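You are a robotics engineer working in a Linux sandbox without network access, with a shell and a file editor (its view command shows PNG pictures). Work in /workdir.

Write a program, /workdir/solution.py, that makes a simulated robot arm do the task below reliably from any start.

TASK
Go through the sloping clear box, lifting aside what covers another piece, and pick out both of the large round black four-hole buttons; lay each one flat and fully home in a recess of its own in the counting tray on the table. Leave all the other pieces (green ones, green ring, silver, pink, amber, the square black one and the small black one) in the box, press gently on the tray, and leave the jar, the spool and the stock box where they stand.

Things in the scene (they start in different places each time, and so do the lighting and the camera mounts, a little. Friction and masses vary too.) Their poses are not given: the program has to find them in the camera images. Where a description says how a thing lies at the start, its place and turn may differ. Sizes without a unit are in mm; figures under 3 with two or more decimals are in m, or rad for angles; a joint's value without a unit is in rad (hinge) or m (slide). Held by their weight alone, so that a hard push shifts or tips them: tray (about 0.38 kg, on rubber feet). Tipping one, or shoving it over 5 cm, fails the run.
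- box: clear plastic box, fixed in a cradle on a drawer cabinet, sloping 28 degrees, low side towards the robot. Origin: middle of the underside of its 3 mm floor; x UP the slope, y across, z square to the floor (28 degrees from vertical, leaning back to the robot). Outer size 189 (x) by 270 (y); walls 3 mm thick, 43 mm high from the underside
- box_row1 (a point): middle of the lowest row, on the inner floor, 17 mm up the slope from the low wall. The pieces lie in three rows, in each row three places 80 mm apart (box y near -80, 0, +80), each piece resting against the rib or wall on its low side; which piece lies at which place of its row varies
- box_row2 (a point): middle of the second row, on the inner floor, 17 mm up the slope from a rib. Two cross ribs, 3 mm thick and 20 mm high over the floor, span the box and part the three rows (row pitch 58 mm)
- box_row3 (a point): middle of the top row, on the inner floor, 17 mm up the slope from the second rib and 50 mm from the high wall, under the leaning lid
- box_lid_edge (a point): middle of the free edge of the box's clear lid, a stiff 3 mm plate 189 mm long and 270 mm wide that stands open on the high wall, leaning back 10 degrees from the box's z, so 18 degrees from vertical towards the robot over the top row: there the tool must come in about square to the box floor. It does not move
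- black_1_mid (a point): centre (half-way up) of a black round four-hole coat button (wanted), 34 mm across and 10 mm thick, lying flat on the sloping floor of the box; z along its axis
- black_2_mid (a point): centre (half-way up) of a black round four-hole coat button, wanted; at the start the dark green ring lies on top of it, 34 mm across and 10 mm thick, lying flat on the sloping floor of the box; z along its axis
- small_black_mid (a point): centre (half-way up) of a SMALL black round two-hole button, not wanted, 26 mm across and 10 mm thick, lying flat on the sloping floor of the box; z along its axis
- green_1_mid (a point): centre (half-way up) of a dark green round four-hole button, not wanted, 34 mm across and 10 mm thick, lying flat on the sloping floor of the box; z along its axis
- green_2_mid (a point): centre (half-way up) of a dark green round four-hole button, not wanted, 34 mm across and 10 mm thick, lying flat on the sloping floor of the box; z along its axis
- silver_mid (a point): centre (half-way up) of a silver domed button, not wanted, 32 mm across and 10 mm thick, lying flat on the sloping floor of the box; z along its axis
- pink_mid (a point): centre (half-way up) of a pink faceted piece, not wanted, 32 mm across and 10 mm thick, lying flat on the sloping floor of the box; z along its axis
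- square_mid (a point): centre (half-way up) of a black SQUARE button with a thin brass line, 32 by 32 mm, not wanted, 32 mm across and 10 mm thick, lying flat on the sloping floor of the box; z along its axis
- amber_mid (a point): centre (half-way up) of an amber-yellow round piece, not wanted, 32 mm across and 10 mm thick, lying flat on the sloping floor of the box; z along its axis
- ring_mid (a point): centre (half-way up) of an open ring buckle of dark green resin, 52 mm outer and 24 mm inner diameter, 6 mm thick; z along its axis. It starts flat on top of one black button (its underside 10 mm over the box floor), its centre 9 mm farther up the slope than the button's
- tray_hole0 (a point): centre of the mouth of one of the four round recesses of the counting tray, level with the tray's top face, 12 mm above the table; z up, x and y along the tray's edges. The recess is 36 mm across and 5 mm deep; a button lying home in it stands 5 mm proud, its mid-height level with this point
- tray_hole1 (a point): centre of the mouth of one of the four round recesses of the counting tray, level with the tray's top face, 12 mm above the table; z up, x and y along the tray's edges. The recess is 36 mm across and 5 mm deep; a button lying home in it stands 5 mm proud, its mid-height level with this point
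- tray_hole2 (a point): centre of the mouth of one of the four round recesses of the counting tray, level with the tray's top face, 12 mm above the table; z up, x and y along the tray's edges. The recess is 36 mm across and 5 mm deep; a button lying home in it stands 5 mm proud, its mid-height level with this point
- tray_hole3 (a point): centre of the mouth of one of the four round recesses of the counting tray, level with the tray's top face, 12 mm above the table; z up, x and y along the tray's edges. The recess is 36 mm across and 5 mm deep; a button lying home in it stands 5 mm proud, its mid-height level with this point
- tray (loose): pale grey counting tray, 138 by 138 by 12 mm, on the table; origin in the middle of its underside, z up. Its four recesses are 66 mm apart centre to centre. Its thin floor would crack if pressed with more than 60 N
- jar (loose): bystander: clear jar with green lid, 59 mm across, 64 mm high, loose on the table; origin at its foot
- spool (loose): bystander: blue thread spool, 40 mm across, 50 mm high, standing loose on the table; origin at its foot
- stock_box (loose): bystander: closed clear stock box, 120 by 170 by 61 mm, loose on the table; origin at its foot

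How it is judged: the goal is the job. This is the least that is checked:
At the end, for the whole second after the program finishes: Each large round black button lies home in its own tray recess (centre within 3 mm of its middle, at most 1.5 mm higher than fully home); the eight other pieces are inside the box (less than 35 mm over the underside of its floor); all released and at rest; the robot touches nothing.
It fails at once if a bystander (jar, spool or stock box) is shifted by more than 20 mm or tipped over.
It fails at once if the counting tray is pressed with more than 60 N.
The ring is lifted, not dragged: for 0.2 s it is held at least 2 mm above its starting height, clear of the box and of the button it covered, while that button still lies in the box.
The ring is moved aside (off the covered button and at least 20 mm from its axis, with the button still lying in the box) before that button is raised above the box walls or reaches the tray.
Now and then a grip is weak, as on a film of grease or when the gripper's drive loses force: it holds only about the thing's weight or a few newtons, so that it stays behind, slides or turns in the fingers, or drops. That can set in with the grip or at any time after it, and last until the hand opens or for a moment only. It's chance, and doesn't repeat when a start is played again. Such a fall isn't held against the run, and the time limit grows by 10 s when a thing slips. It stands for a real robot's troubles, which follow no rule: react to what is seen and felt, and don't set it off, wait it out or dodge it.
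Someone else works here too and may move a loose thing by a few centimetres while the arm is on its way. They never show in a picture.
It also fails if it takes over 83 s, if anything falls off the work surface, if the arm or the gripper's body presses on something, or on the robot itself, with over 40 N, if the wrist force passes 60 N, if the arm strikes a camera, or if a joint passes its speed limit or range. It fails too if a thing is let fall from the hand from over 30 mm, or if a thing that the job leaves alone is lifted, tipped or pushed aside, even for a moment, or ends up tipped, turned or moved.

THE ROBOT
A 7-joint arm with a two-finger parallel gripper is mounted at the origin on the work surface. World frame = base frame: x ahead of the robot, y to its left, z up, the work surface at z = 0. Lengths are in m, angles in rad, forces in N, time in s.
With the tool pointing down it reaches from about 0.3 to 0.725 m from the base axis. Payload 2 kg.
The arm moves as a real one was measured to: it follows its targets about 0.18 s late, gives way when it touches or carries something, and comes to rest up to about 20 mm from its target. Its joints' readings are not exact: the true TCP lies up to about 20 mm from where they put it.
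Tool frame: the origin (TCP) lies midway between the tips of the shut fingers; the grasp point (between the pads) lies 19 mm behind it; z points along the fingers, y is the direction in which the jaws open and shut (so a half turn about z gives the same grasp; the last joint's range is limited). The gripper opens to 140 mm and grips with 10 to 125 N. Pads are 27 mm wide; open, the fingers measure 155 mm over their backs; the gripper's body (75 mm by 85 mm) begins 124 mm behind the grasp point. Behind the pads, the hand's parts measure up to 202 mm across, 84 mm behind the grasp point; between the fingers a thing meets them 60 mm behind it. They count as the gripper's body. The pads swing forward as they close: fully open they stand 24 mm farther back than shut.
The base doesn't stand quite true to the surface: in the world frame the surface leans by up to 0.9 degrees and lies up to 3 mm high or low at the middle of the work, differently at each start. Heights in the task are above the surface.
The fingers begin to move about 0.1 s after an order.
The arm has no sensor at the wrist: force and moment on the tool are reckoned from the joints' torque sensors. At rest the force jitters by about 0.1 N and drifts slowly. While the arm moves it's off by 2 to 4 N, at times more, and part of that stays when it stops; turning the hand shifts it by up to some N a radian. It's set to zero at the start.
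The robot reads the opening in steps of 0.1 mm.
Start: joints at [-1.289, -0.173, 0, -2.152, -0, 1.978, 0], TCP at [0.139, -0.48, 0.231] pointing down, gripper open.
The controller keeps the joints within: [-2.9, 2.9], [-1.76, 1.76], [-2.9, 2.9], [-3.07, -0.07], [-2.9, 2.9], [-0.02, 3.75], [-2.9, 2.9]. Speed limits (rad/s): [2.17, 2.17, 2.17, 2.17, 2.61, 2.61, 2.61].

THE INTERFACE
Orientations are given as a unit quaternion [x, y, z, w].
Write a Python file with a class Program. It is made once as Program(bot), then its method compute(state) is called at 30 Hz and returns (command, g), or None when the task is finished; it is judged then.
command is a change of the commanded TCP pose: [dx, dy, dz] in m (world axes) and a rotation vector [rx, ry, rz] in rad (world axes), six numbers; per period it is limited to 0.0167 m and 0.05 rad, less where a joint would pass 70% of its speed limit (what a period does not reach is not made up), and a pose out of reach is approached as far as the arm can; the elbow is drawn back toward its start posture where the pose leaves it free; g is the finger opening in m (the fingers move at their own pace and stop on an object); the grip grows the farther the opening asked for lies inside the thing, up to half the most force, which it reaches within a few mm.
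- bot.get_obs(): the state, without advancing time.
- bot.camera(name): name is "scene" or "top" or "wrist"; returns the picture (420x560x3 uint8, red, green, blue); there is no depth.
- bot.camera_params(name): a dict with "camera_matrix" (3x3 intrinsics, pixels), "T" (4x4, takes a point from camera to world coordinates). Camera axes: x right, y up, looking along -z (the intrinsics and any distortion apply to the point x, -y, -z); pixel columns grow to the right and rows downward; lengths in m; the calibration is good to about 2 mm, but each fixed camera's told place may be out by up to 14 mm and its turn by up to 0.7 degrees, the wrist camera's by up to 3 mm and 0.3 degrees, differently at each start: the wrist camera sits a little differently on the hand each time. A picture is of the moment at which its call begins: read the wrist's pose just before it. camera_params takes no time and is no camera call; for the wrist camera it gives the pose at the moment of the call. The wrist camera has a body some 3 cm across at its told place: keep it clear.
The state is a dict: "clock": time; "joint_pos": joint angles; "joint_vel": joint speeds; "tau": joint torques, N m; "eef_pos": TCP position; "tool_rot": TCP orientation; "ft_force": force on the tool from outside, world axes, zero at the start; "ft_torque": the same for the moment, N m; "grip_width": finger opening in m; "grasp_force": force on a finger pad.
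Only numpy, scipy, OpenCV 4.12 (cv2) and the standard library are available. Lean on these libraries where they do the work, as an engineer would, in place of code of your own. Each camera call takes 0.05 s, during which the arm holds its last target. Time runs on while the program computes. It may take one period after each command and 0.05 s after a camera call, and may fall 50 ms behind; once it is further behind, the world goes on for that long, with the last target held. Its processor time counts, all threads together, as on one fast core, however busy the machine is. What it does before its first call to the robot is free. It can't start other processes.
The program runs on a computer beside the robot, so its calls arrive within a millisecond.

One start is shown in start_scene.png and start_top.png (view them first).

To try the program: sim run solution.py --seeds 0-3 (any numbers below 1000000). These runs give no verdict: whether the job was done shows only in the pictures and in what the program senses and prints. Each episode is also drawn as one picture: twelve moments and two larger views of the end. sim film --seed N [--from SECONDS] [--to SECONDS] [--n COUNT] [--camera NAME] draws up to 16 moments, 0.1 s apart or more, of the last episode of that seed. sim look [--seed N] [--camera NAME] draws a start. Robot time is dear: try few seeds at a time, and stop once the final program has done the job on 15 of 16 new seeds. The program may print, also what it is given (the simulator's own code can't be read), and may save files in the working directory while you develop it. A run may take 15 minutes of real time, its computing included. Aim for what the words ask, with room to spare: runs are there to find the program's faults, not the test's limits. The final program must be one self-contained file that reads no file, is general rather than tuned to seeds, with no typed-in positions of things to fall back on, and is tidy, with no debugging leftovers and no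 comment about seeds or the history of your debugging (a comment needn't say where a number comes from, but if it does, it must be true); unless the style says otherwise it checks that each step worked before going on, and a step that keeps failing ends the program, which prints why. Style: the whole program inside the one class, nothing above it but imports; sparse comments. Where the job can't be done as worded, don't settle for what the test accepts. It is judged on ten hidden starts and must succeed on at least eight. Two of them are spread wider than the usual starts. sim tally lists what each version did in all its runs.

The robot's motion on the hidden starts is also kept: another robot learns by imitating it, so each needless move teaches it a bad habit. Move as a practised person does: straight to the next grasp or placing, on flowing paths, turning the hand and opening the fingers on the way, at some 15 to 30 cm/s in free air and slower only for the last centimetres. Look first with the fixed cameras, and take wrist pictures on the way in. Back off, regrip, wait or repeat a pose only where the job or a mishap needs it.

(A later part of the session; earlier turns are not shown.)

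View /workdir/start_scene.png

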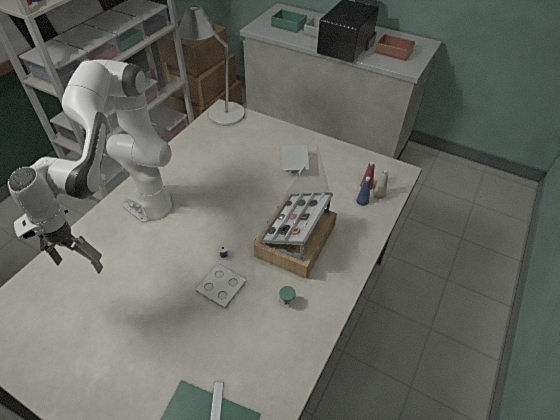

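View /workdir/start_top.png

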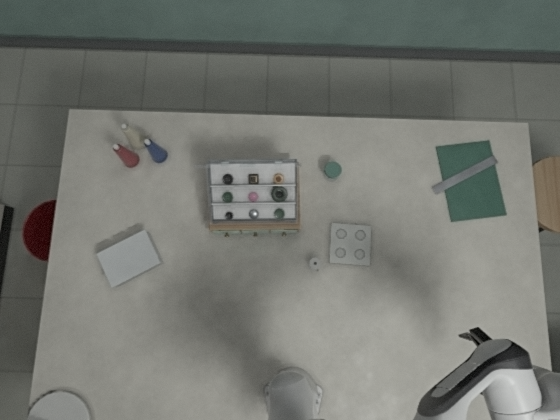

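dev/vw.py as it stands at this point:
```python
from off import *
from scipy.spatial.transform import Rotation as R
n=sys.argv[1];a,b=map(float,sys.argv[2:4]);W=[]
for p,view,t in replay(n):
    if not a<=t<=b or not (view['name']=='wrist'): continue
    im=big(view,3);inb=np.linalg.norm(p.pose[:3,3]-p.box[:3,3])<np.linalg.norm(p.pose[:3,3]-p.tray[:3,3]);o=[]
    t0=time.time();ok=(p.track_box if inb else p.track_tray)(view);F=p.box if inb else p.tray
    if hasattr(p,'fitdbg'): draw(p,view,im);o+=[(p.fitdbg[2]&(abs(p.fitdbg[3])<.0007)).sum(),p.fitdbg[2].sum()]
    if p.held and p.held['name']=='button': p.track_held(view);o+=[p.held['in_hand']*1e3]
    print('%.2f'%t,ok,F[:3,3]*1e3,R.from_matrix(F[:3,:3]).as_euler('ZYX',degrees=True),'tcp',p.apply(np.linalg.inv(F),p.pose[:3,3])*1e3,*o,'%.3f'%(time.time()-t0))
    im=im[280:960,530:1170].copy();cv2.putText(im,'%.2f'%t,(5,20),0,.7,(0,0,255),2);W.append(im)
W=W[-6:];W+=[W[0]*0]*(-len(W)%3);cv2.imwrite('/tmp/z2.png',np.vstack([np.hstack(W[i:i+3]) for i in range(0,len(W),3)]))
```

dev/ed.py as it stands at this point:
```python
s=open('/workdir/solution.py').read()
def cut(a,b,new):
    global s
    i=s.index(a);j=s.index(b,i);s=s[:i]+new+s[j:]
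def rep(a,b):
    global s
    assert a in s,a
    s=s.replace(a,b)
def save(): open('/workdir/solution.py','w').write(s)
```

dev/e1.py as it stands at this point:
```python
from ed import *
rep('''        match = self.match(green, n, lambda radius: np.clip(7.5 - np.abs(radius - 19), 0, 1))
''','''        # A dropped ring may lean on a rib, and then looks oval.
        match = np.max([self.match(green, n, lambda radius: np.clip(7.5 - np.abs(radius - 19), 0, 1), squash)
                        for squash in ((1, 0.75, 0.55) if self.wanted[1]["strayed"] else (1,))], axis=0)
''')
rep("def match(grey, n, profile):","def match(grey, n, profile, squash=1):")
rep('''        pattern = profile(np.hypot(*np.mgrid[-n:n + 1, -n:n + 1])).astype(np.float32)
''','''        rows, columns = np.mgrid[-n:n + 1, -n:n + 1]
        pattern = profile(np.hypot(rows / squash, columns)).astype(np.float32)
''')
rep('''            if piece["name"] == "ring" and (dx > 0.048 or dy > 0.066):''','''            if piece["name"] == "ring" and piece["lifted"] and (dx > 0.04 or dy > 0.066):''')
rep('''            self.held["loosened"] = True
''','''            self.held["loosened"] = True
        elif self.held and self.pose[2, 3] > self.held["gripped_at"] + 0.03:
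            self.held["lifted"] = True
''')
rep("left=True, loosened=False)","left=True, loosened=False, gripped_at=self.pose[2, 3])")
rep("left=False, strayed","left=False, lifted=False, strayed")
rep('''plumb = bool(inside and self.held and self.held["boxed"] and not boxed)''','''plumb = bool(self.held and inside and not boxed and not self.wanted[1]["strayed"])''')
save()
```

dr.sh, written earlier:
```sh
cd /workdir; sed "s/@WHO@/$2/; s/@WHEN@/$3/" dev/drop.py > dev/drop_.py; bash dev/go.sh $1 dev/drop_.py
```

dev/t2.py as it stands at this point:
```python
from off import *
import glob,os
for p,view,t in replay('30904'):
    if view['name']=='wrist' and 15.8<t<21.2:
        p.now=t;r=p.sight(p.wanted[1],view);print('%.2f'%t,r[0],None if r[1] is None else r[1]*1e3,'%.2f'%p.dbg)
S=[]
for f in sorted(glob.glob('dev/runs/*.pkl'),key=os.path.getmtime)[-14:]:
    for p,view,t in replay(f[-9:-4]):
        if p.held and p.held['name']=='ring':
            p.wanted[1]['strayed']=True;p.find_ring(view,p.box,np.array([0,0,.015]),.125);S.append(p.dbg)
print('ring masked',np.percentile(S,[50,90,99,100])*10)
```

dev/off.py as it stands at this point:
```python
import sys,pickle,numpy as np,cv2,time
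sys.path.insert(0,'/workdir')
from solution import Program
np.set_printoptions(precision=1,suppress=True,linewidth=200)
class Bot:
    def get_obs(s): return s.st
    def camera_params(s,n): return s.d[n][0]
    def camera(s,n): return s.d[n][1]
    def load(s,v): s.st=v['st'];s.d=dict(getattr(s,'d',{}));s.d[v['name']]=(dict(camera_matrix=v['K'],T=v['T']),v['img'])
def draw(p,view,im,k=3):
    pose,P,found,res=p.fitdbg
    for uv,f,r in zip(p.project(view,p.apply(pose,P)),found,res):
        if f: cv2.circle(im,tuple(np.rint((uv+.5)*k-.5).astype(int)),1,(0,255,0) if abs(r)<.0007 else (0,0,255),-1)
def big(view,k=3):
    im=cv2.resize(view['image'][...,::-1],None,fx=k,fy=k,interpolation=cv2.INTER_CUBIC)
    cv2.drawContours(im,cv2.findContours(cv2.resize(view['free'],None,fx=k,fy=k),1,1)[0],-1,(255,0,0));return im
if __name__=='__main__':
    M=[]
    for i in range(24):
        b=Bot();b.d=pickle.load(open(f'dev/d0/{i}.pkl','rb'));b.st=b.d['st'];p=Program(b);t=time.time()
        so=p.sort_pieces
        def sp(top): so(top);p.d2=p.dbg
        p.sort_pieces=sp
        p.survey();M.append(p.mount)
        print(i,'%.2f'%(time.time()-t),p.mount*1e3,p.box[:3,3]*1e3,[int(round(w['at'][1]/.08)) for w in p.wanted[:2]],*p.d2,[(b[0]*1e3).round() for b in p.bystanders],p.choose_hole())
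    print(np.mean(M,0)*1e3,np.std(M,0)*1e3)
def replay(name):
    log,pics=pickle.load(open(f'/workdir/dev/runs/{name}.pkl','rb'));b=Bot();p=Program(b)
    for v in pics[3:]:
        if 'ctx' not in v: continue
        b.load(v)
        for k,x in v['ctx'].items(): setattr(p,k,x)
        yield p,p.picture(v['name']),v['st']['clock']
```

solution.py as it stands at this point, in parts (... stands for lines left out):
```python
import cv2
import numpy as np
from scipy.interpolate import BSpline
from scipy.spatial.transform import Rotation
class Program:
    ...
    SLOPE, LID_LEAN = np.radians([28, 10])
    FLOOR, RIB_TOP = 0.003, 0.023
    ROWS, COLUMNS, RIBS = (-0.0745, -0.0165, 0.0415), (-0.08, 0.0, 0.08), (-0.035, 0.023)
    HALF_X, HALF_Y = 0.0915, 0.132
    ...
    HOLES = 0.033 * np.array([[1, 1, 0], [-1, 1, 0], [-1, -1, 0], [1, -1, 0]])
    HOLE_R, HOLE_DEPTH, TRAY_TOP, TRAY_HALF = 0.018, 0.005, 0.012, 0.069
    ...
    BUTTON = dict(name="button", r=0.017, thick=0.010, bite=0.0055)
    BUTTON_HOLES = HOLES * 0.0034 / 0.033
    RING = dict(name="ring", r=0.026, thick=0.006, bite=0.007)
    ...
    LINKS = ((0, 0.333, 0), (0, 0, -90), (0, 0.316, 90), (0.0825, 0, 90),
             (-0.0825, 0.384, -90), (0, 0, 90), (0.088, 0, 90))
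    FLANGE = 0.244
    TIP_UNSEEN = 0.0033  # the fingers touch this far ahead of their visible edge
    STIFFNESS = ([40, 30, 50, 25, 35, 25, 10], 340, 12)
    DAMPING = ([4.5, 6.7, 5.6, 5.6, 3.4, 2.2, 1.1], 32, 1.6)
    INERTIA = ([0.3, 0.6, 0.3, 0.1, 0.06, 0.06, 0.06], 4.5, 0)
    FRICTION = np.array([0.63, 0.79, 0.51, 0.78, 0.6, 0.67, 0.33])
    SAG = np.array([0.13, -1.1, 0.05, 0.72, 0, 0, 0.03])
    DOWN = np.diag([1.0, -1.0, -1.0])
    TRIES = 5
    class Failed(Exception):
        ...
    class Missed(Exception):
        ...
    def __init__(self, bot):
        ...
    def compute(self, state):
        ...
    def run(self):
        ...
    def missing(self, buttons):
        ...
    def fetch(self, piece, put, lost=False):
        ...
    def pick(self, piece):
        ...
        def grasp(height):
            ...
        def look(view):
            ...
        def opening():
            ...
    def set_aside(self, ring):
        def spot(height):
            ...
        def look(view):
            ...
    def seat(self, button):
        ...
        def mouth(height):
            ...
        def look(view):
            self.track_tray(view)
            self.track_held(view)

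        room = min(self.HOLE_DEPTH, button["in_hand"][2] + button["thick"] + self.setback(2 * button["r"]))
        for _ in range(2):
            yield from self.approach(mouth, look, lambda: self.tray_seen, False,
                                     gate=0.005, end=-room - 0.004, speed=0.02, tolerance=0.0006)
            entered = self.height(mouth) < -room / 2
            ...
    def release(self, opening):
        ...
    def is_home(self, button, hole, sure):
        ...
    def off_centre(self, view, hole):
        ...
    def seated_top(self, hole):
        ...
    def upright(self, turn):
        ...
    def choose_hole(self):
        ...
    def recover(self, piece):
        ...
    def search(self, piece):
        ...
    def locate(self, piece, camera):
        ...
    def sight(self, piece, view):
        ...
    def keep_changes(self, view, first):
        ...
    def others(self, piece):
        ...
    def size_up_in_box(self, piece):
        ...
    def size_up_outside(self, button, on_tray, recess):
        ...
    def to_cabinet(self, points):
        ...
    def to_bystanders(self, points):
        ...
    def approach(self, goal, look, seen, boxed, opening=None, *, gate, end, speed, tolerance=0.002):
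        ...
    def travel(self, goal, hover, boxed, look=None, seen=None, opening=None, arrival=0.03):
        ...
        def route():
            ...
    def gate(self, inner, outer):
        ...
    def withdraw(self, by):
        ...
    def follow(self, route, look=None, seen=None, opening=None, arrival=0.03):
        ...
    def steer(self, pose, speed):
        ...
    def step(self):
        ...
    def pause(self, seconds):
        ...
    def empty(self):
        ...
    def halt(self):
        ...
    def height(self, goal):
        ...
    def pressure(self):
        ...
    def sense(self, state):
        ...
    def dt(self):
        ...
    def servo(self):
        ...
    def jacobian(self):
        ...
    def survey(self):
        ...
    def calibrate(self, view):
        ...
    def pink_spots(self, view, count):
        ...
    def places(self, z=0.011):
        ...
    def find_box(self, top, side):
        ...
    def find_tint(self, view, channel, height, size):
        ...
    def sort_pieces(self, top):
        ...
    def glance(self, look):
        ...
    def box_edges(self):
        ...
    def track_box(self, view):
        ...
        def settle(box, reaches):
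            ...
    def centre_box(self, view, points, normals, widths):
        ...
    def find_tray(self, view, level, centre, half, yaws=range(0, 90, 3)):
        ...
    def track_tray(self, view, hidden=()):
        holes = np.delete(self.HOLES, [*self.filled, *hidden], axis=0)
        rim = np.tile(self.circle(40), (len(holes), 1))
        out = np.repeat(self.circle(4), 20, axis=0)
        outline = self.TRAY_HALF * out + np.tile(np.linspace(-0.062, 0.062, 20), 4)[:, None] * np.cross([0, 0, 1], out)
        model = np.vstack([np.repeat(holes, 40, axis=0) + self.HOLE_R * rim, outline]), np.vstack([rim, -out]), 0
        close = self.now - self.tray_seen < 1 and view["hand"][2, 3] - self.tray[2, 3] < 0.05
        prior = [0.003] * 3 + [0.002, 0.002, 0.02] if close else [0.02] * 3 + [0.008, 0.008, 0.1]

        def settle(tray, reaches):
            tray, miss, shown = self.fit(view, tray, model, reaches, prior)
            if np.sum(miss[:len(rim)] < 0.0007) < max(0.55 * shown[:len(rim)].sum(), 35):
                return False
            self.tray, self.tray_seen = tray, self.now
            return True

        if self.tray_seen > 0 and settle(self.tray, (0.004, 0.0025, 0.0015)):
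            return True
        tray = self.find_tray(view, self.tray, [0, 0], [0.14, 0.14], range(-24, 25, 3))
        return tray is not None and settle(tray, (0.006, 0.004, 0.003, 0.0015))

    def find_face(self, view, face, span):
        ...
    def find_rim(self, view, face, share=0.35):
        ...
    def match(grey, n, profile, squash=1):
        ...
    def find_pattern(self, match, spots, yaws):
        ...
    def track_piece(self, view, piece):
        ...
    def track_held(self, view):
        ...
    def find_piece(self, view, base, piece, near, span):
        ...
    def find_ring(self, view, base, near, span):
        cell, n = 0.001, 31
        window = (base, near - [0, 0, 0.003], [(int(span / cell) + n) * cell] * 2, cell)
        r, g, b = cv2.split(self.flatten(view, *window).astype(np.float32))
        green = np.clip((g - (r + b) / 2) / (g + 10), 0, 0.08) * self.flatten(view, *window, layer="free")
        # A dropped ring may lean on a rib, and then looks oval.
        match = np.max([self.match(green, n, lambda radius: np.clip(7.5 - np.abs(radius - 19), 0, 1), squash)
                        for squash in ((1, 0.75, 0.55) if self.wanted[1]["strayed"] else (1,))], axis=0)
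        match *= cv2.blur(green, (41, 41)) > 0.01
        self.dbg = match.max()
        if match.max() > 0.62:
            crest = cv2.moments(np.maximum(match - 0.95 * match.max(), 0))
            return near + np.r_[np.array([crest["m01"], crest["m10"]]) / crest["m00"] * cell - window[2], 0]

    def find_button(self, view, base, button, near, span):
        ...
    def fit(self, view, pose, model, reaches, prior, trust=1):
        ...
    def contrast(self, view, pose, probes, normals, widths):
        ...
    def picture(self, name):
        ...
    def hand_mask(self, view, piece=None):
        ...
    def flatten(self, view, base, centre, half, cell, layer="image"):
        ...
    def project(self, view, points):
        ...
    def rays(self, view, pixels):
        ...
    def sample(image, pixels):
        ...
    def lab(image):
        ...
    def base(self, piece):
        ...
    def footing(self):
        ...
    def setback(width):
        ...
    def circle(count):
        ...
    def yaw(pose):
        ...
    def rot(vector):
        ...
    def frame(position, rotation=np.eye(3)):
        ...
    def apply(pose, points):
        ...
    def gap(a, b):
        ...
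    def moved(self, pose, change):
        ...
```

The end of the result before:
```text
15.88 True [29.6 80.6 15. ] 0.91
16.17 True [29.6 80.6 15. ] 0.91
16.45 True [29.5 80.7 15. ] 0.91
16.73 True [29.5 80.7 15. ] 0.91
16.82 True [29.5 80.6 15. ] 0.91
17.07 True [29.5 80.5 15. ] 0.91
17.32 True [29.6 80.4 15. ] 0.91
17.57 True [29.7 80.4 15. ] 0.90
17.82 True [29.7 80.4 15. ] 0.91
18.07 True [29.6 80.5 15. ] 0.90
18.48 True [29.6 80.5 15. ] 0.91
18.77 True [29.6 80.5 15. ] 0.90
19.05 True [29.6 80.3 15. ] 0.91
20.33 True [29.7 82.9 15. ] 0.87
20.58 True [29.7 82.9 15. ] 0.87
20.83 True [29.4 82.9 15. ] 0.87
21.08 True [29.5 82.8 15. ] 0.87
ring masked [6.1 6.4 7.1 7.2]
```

```bash
cd /workdir && sed -i 's/if match.max() > 0.62:/if match.max() > (0.75 if span > 0.05 else 0.62):/' solution.py; cat > dev/t2.py <<'E'
from off import *
for n,a in (('35407',15.8),('32274',15.5)):
  for p,view,t in replay(n):
    if view['name']=='wrist' and a<t<a+1.2:
        p.now=t;r=p.sight(p.wanted[1],view);print('%.2f'%t,r[0],None if r[1] is None else r[1]*1e3,'%.2f'%p.dbg)
E
python3 dev/t2.py; bash dev/dr.sh 29 1 'd>.002'; bash dev/dr.sh 30 1 'b[0]>.03'
```

```text
15.91 True [-66.  -81.1  15. ] 0.92
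16.16 True [-67.  -82.7  15. ] 0.90
16.24 True [-67.  -82.8  15. ] 0.90
16.49 True [-67.  -82.7  15. ] 0.91
16.74 True [-66.2 -81.3  15. ] 0.92
16.99 True [-66.2 -81.9  15. ] 0.92
15.55 True [-66.2 -31.   15. ] 0.79
15.80 True [-66.2 -31.   15. ] 0.78
15.88 True [-66.2 -30.7  15. ] 0.78
16.13 True [-66.3 -30.9  15. ] 0.79
16.38 True [-65.9 -31.4  15. ] 0.81
16.63 True [-65.9 -32.   15. ] 0.83
seed 29: ran (32.17 s, 0.3 s of it while the program computed)
  peaks (forces smoothed over 0.04 s; joint_speed as a share of its limit): {'wrist_N': 7.73, 'joint_speed': 0.36}
  printed:
    5.3 lower 1.1s touched=0 off [ 0.2 -0.2  1.2] at [41.5 76.5 13. ]
    10.5 lower 1.1s touched=1 off [ 0.1  0.  -4.2] hand [-3.5 -0.1 -6.7]
      home True {'sure': True} 0.4 [8.9 8.9 9.5 9. ]
    14.7 lower 0.9s touched=0 off [-0.5 -0.3  1.4] at [ -7.5 -82.4  19. ]
    INJECT 15.3 [ -6.4 -79.   14.1] [ 459.3 -134.6  156.5]
    15.7 s, ring: it slipped from the fingers
      16.0 sight wrist True [-32.1 -84.7  15. ]
      16.2 sight wrist True [-65.5 -82.2  15. ]
      16.5 sight wrist True [-67.1 -82.4  15. ]
    18.6 lower 0.9s touched=0 off [0.  0.3 0.8] at [-66.6 -81.7  19. ]
    21.8 lower 1.2s touched=1 off [-0.7 -0.1  7.6] hand [ 0.1  0.3 -7.5]
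    24.8 lower 1.2s touched=0 off [-0.3  1.7  0.9] at [-16.9 -80.9  13. ]
    29.5 lower 1.1s touched=1 off [ 0.1  0.1 -5.1] hand [-3.7 -0.1 -6.2]
      home True {'sure': True} 0.7 [9.4 8.6 8.9 9.1]
    Both buttons lie in the tray.
    log 35407 [(False, 0.4), (True, 0.5)]
seed 29 drawn, picture: /workdir/pics/film_67_29.png
1 run
seed 30: ran (27.28 s, 0.27 s of it while the program computed)
  peaks (forces smoothed over 0.04 s; joint_speed as a share of its limit): {'wrist_N': 6.22, 'joint_speed': 0.43}
  printed:
    5.1 lower 1.0s touched=0 off [-0.  -0.5  0.9] at [41.4 79.  13. ]
    9.7 lower 1.0s touched=1 off [ 0.  -0.  -3.1] hand [-3.7  0.  -6.5]
      home True {'sure': True} 0.6 [9.2 8.8 9.2 8.8]
    14.1 lower 1.2s touched=0 off [1.1 0.9 0.9] at [-6.8 79.7 19. ]
    INJECT 15.2 [33.5 83.8 69.3] [436.4 158.5 226.3]
    15.6 s, ring: it slipped from the fingers
      15.9 sight wrist True [28.8 79.6 15. ]
      16.2 sight wrist True [28.9 79.9 15. ]
    18.2 lower 1.0s touched=0 off [-0.1 -0.1  0.8] at [-16.6  78.8  13. ]
    22.9 lower 0.9s touched=1 off [-0.1  0.1 -1.9] hand [-3.6 -0.1 -6.5]
    24.6 lower 1.2s touched=1 off [-0.1  0.2 -2.1] hand [-3.6 -0.1 -6.5]
      home True {'sure': True} 0.7 [9.2 9.1 9.1 8.9]
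    Both buttons lie in the tray.
    log 30904 [(False, inf), (True, 0.8)]
seed 30 drawn, picture: /workdir/pics/film_68_30.png
1 run
```

```bash
cd /workdir && cat > dev/t2.py <<'E'
from off import *
from scipy.spatial.transform import Rotation as R
for n in sys.argv[1:]:
  for p,view,t in replay(n):
    if view['name']!='wrist': continue
    p.now=t;sp=np.linalg.norm(p.jacobian()@p.state['joint_vel']*[1,1,1,.25,.25,.25])
    if p.held and p.held['name']=='button' or p.pose[2,3]<.05:
        fit=p.fit;p.fit=lambda v,a,m,r,pr,*k:fit(v,a,m,r,[.02]*3+[.05,.05,.1])
        a=p.tray.copy();ok=p.track_tray(view,hidden=[] if p.held else [np.linalg.norm(p.apply(p.tray,p.HOLES)-p.pose[:3,3],axis=1).argmin()]);b=p.tray;del p.fit
        print(n,'%.2f'%t,'v %.2f'%sp,ok,'before',R.from_matrix(a[:3,:3]).as_euler('ZYX',degrees=True),p.apply(np.linalg.inv(a),p.pose[:3,3])*1e3,'free',R.from_matrix(b[:3,:3]).as_euler('ZYX',degrees=True),p.apply(np.linalg.inv(b),p.pose[:3,3])*1e3)
E
python3 dev/t2.py 30904; python3 dev/vw.py 30904 22 25
```

View /tmp/z2.png

```text
30904 7.07 v 0.28 True before [69.  0.  0.] [212.   32.9 215.7] free [68.6  1.2  0.1] [210.2  51.  203.2]
30904 7.32 v 0.25 True before [68.9  0.5  0.1] [161.9  25.6 181.9] free [68.8  1.   0.1] [162.5  26.7 184.9]
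30904 7.57 v 0.34 True before [68.9  0.7  0.2] [108.2  -5.3 158.7] free [68.9  1.1 -0.1] [109.9  -4.8 165.2]
30904 7.82 v 0.30 True before [69.   0.8  0.2] [ 61.3 -25.6 120. ] free [69.   1.  -0.1] [ 61.2 -25.7 122.5]
30904 8.07 v 0.18 True before [69.   0.9  0.2] [ 32.5 -34.6  71.3] free [69.   1.1 -1.2] [ 29.9 -36.5  71.6]
30904 8.32 v 0.09 True before [69.   1.1 -0.2] [ 30.  -37.6  40.9] free [69.1  1.7 -1.2] [ 27.8 -39.   40. ]
30904 8.57 v 0.05 True before [69.2  1.1 -0.2] [ 32.3 -36.   24.6] free [69.2  1.5 -1.2] [ 31.3 -36.6  23.5]
30904 8.82 v 0.02 True before [69.2  1.1 -0.2] [ 34.5 -35.9  16.6] free [69.2  1.6 -1.4] [ 34.1 -36.5  15.9]
30904 9.90 v 0.00 True before [69.2  1.1 -0.3] [ 35.4 -36.    0. ] free [69.2  1.7 -1.3] [ 34.7 -36.3  -0.4]
30904 20.32 v 0.27 True before [69.3  1.4 -0.8] [153.5  64.3 182.1] free [68.9  1.   0. ] [154.9  66.5 173.9]
30904 20.57 v 0.28 True before [68.7  1.3 -0.3] [100.9  37.6 160.1] free [69.5 -0.   0.3] [107.9  38.2 158.1]
30904 20.82 v 0.30 True before [69.   1.1 -0.2] [ 46.4   6.8 141. ] free [69.1  0.8 -0.6] [ 49.6   6.1 143.5]
30904 21.07 v 0.27 True before [69.1  1.1 -0.2] [ -3.4 -21.7 111.5] free [69.2  1.8 -0.2] [ -5.  -21.3 114.9]
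30904 21.32 v 0.19 True before [69.2  1.2 -0.1] [-30.7 -34.4  69. ] free [69.   0.5 -1.3] [-32.2 -36.9  71.1]
30904 21.57 v 0.09 True before [69.1  1.1 -0.2] [-35.3 -37.2  40.1] free [69.1  1.  -1.3] [-36.4 -38.3  37.8]
30904 21.82 v 0.04 True before [69.1  1.1 -0.2] [-33.2 -35.6  22.7] free [69.3  1.4 -1. ] [-34.2 -35.7  20.7]
30904 22.07 v 0.01 True before [69.3  1.1 -0.2] [-31.8 -35.5  15.9] free [69.3  1.3 -1.1] [-31.8 -35.9  14.3]
30904 22.92 v 0.00 True before [69.3  1.2 -0.2] [-31.1 -35.9   1.6] free [69.3  1.3 -1.1] [-31.5 -36.1   0.6]
30904 23.17 v 0.02 True before [69.3  1.2 -0.2] [-31.4 -36.5   3. ] free [69.3  1.3 -1.3] [-31.4 -36.5   1.4]
30904 23.42 v 0.04 True before [69.3  1.2 -0.2] [-30.8 -36.   11.4] free [69.2  1.3 -1.1] [-30.5 -36.5  10.3]
30904 23.67 v 0.00 True before [69.2  1.2 -0.3] [-30.8 -35.6  15.1] free [69.2  1.2 -1.2] [-30.7 -35.9  14.7]
30904 23.92 v 0.03 True before [69.3  1.2 -0.3] [-31.2 -35.3  12.8] free [69.3  1.3 -1.2] [-31.3 -35.6  12. ]
30904 24.80 v 0.00 True before [69.3  1.2 -0.3] [-31.1 -36.1   1.1] free [69.3  1.3 -1.1] [-31.6 -36.3   0.2]
22.07 True [ 558.6 -268.5   19.8] [69.3  1.2 -0.2] tcp [-31.7 -35.5  15.4] 126 137 [-3.6 -0.1 -6.5] 0.017
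22.92 True [ 558.7 -268.1   19.7] [69.3  1.2 -0.2] tcp [-31.5 -36.    1.7] 126 136 [-3.6 -0.2 -6.5] 0.016
23.17 True [ 558.9 -268.2   20.1] [69.3  1.2 -0.2] tcp [-31.3 -36.3   2.6] 126 136 [-3.6 -0.1 -6.5] 0.016
23.42 True [ 558.7 -268.4   20.3] [69.2  1.2 -0.3] tcp [-30.5 -36.2  11.2] 126 137 [-3.5 -0.1 -6.5] 0.017
23.67 True [ 558.7 -268.6   19.7] [69.3  1.2 -0.3] tcp [-30.7 -35.5  15.6] 125 137 [-3.6 -0.1 -6.5] 0.016
23.92 True [ 558.8 -268.6   19.7] [69.3  1.2 -0.3] tcp [-31.3 -35.2  12.9] 121 136 [-3.6 -0.1 -6.5] 0.015
24.80 True [ 558.8 -268.2   19.9] [69.3  1.3 -0.3] tcp [-31.5 -36.2   0.8] 154 179 0.012
```

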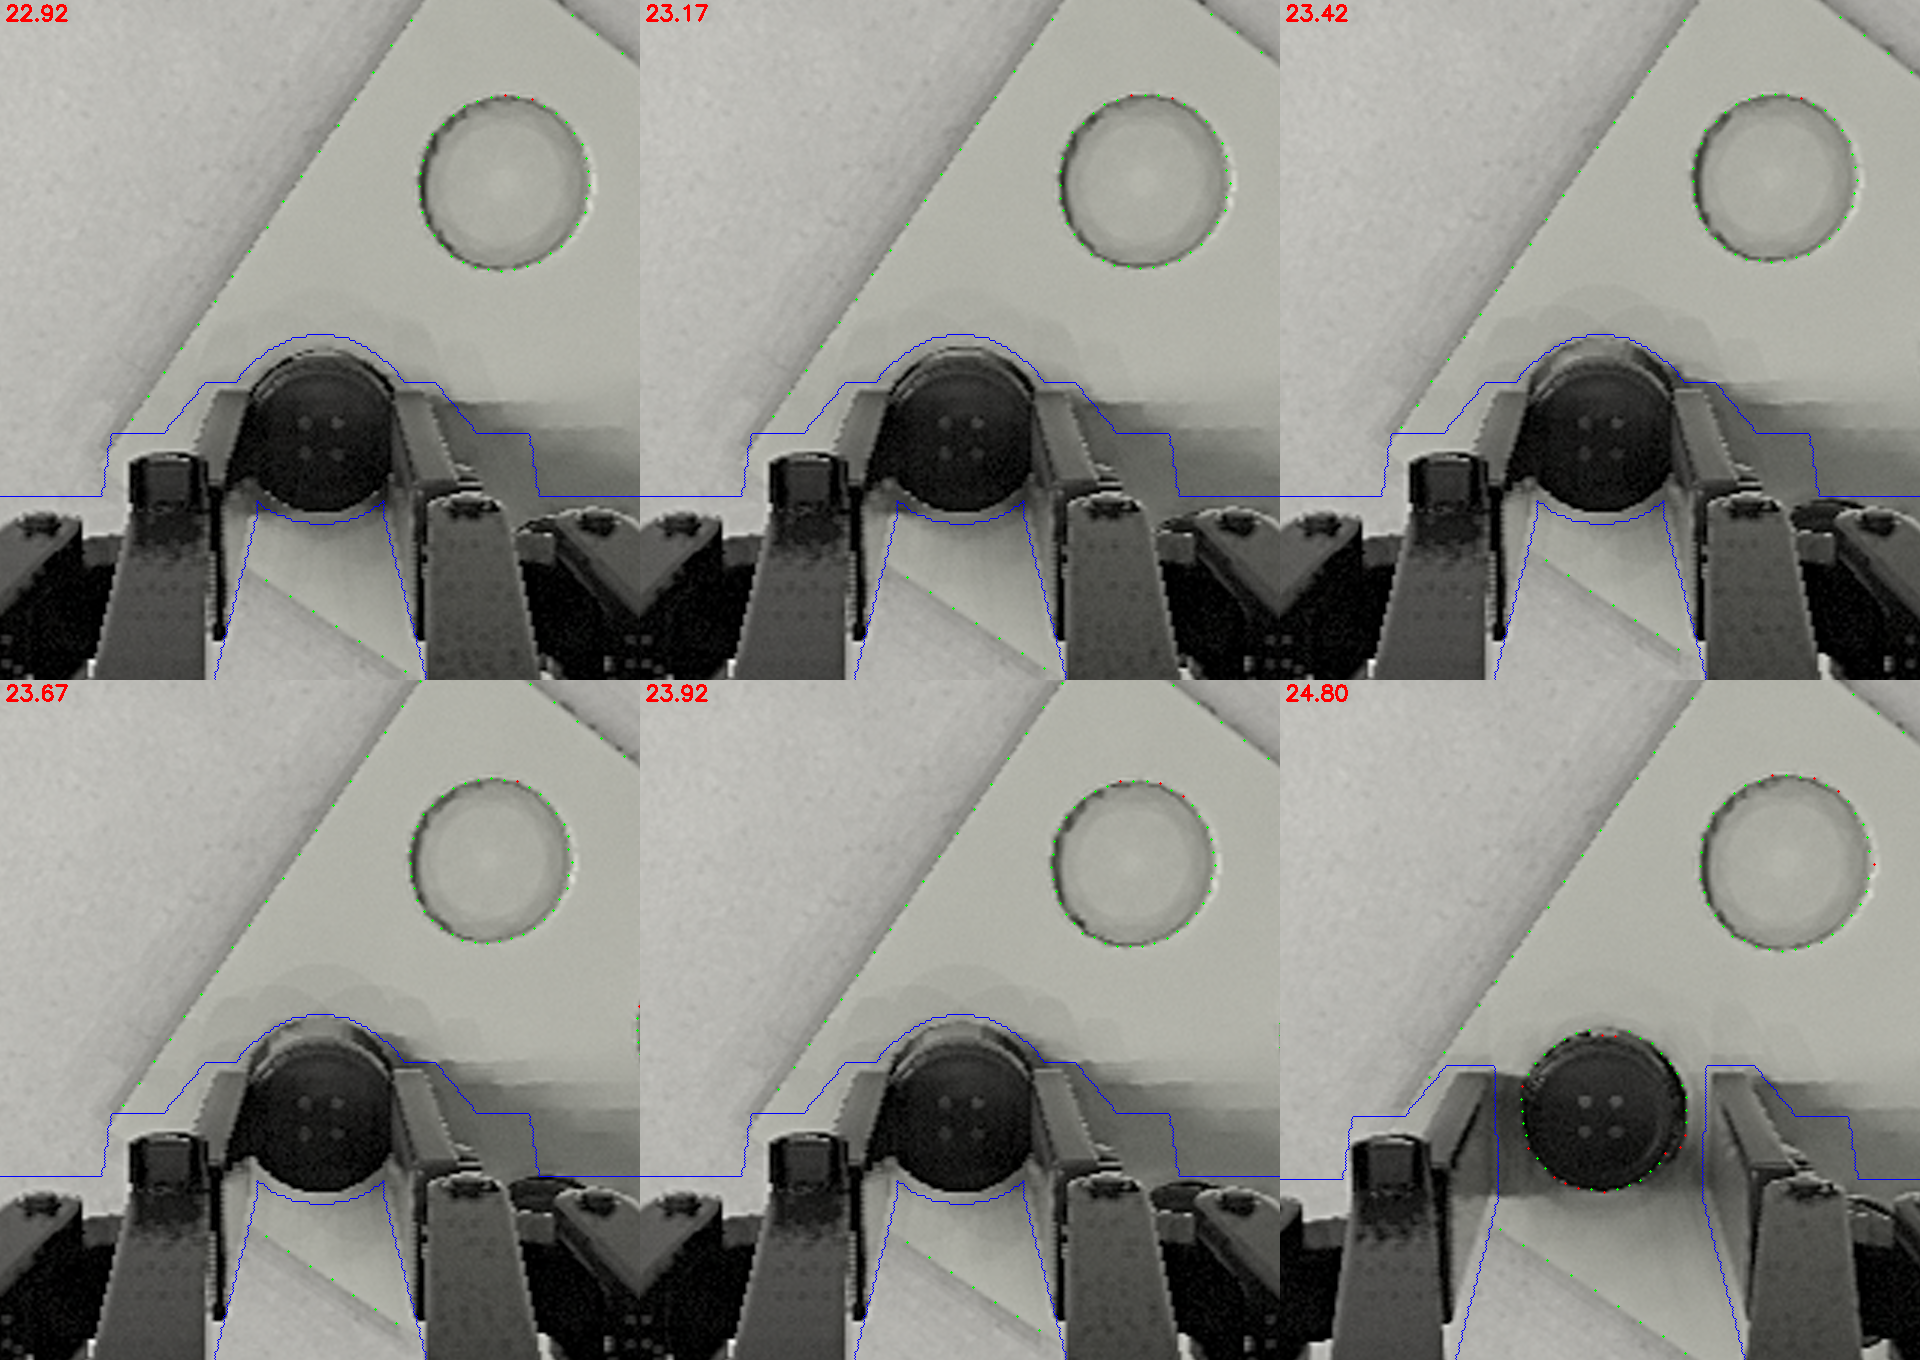

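```bash
cd /workdir && cat > dev/tr.py <<'E'
from off import *
import glob,os
from multiprocessing import Pool
src=open('/workdir/solution.py').read()
old="prior = [0.003] * 3 + [0.002, 0.002, 0.02] if close else [0.02] * 3 + [0.008, 0.008, 0.1]"
assert old in src
def variant(pos,slow,fast):
    s=src if not pos else src.replace(old,f"tilt={slow} if view['speed']<.15 else {fast};prior=[{pos} if close else .02]*3+[tilt,tilt,.02 if close else .1]")
    d={};exec(s,d);return d['Program']
V=[(0,0,0),(.003,.005,.004),(.005,.01,.004),(.005,.02,.004),(.02,.02,.004),(.02,.01,.008),(.02,.05,.008)]
def one(f):
    fr=[]
    for p,view,t in replay(f[-9:-4]):
        if view['name']!='wrist': continue
        view['speed']=np.linalg.norm(p.jacobian()@p.state['joint_vel']*[1,1,1,.25,.25,.25]);fr.append((view,t,p.tray.copy(),p.held,list(p.filled)))
    out=[]
    for v in V:
        p=variant(*v)(Bot());p.tray=fr[0][2];e=[];was=False
        for view,t,tray,held,filled in fr:
            p.now=t;p.filled=filled;now=bool(held and held['name']=='button')
            if now: p.track_tray(view)
            elif was and view['hand'][2,3]-tray[2,3]<.01:
                h=np.linalg.norm(p.apply(p.tray,p.HOLES)-view['hand'][:3,3],axis=1).argmin()
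                z=p.apply(np.linalg.inv(p.tray),view['hand'][:3,3])[2];d=p.find_face(view,p.seated_top(h),.004)
                e.append((z*1e3,*(d[:2]*1e3 if d is not None else [np.nan]*2)))
            was=now
        out.append(np.array(e).reshape(-1,3))
    return out
R=Pool(8).map(one,glob.glob('dev/runs/*.pkl'));np.set_printoptions(precision=2)
for k,v in enumerate(V):
    E=np.vstack([r[k] for r in R]);print(v,len(E),'z',np.percentile(E[:,0],[0,10,50,90,100]),'sd %.2f'%E[:,0].std(),'xy sd',np.nanstd(E[:,1:],0))
E
python3 dev/tr.py
```

```text
(0, 0, 0) 55 z [-2.5  -1.72 -1.07  0.74  3.06] sd 1.07 xy sd [0.29 0.18]
(0.003, 0.005, 0.004) 55 z [-2.13 -1.56 -0.96  0.4   2.94] sd 1.00 xy sd [0.31 0.2 ]
(0.005, 0.01, 0.004) 55 z [-2.08 -1.28 -0.74  0.29  2.9 ] sd 0.91 xy sd [0.32 0.21]
(0.005, 0.02, 0.004) 55 z [-2.07 -1.27 -0.72  0.32  2.86] sd 0.91 xy sd [0.33 0.23]
(0.02, 0.02, 0.004) 55 z [-2.07 -1.27 -0.72  0.32  2.86] sd 0.91 xy sd [0.33 0.23]
(0.02, 0.01, 0.008) 55 z [-2.08 -1.27 -0.73  0.3   2.9 ] sd 0.91 xy sd [0.32 0.21]
(0.02, 0.05, 0.008) 55 z [-2.07 -1.27 -0.72  0.36  2.84] sd 0.91 xy sd [0.33 0.23]
```

```bash
cd /workdir/dev && cat > e1.py <<'E'
from ed import *
cut('''        close = self.now - self.tray_seen < 1''','''
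        def settle(tray''','''        prior = [0.02] * 3 + [0.01, 0.01, 0.1]
''')
rep("< -room / 2","< -0.4 * room")
save()
E
python3 e1.py; cd ..; cat > dev/t2.py <<'E'
from off import *
np.set_printoptions(precision=0)
A=[]
for i in range(24):
    b=Bot();b.d=pickle.load(open(f'dev/d0/{i}.pkl','rb'));b.st=b.d['st'];p=Program(b);p.survey()
    h=p.choose_hole();p.filled=[h];h2=p.choose_hole();H=p.apply(p.tray,p.HOLES[[h,h2]])
    A.append([*p.box[:3,3]*1e3,np.degrees(p.yaw(p.box)),np.degrees(p.yaw(p.box)-np.arctan2(p.box[1,3],p.box[0,3])),np.hypot(*p.box[:2,3])*1e3,*p.tray[:2,3]*1e3,np.hypot(*H[:,:2].T).max()*1e3,p.to_cabinet(H).min()*1e3,p.to_bystanders(H).min()*1e3,len(p.bystanders)])
print('box xyz yaw relyaw r | tray xy rmax | cab byst n');print(np.array(A))
E
python3 dev/t2.py
```

```text
box xyz yaw relyaw r | tray xy rmax | cab byst n
[[ 617.  111.  149.   -0.  -10.  627.  522. -174.  596.  160.  169.    1.]
 [ 577.   99.  143.   14.    4.  586.  538. -394.  709.  309.  237.    2.]
 [ 601.  113.  150.    2.   -8.  611.  538. -222.  617.  165.  187.    2.]
 [ 617.  130.  155.    2.  -10.  631.  564. -248.  653.  206.   80.    1.]
 [ 593.  183.  148.   24.    7.  620.  470. -160.  537.  137.  133.    2.]
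 [ 615.  152.  157.    6.   -8.  634.  386. -300.  529.  287.  223.    1.]
 [ 607.  158.  145.    6.   -9.  627.  576. -202.  657.  165.  129.    2.]
 [ 601.  112.  150.   12.    1.  611.  602. -258.  695.  194.  144.    1.]
 [ 596.  160.  142.   21.    6.  617.  554. -250.  650.  205.  104.    2.]
 [ 638.  117.  149.   20.   10.  648.  422. -320.  575.  256.  227.    1.]
 [ 627.  106.  159.    3.   -7.  636.  508. -366.  672.  275.  252.    1.]
 [ 563.  132.  142.    1.  -12.  578.  360. -352.  548.  314. 1000.    0.]
 [ 585.  176.  146.    4.  -13.  611.  464. -218.  549.  218.  146.    2.]
 [ 638.  170.  144.    7.   -8.  660.  398. -268.  519.  277. 1000.    0.]
 [ 616.  132.  146.   24.   12.  630.  626. -206.  704.  138.   91.    2.]
 [ 613.  162.  145.    1.  -14.  635.  498. -172.  566.  155.  162.    2.]
 [ 597.  115.  138.    9.   -2.  608.  466. -286.  593.  194.  202.    2.]
 [ 604.  113.  155.   11.    0.  614.  388. -276.  523.  210. 1000.    0.]
 [ 597.  152.  153.    0.  -14.  616.  458. -312.  601.  278.  206.    2.]
 [ 603.  176.  149.    2.  -15.  628.  538. -134.  596.  124.  149.    2.]
 [ 587.  120.  132.   14.    3.  599.  492. -426.  695.  328.  264.    1.]
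 [ 634.  151.  154.    3.  -11.  652.  542. -274.  644.  254.  169.    2.]
 [ 591.  101.  143.   17.    7.  599.  480. -316.  621.  200.  246.    1.]
 [ 614.  128.  151.    2.   -9.  627.  466. -194.  543.  144.  149.    2.]]
```

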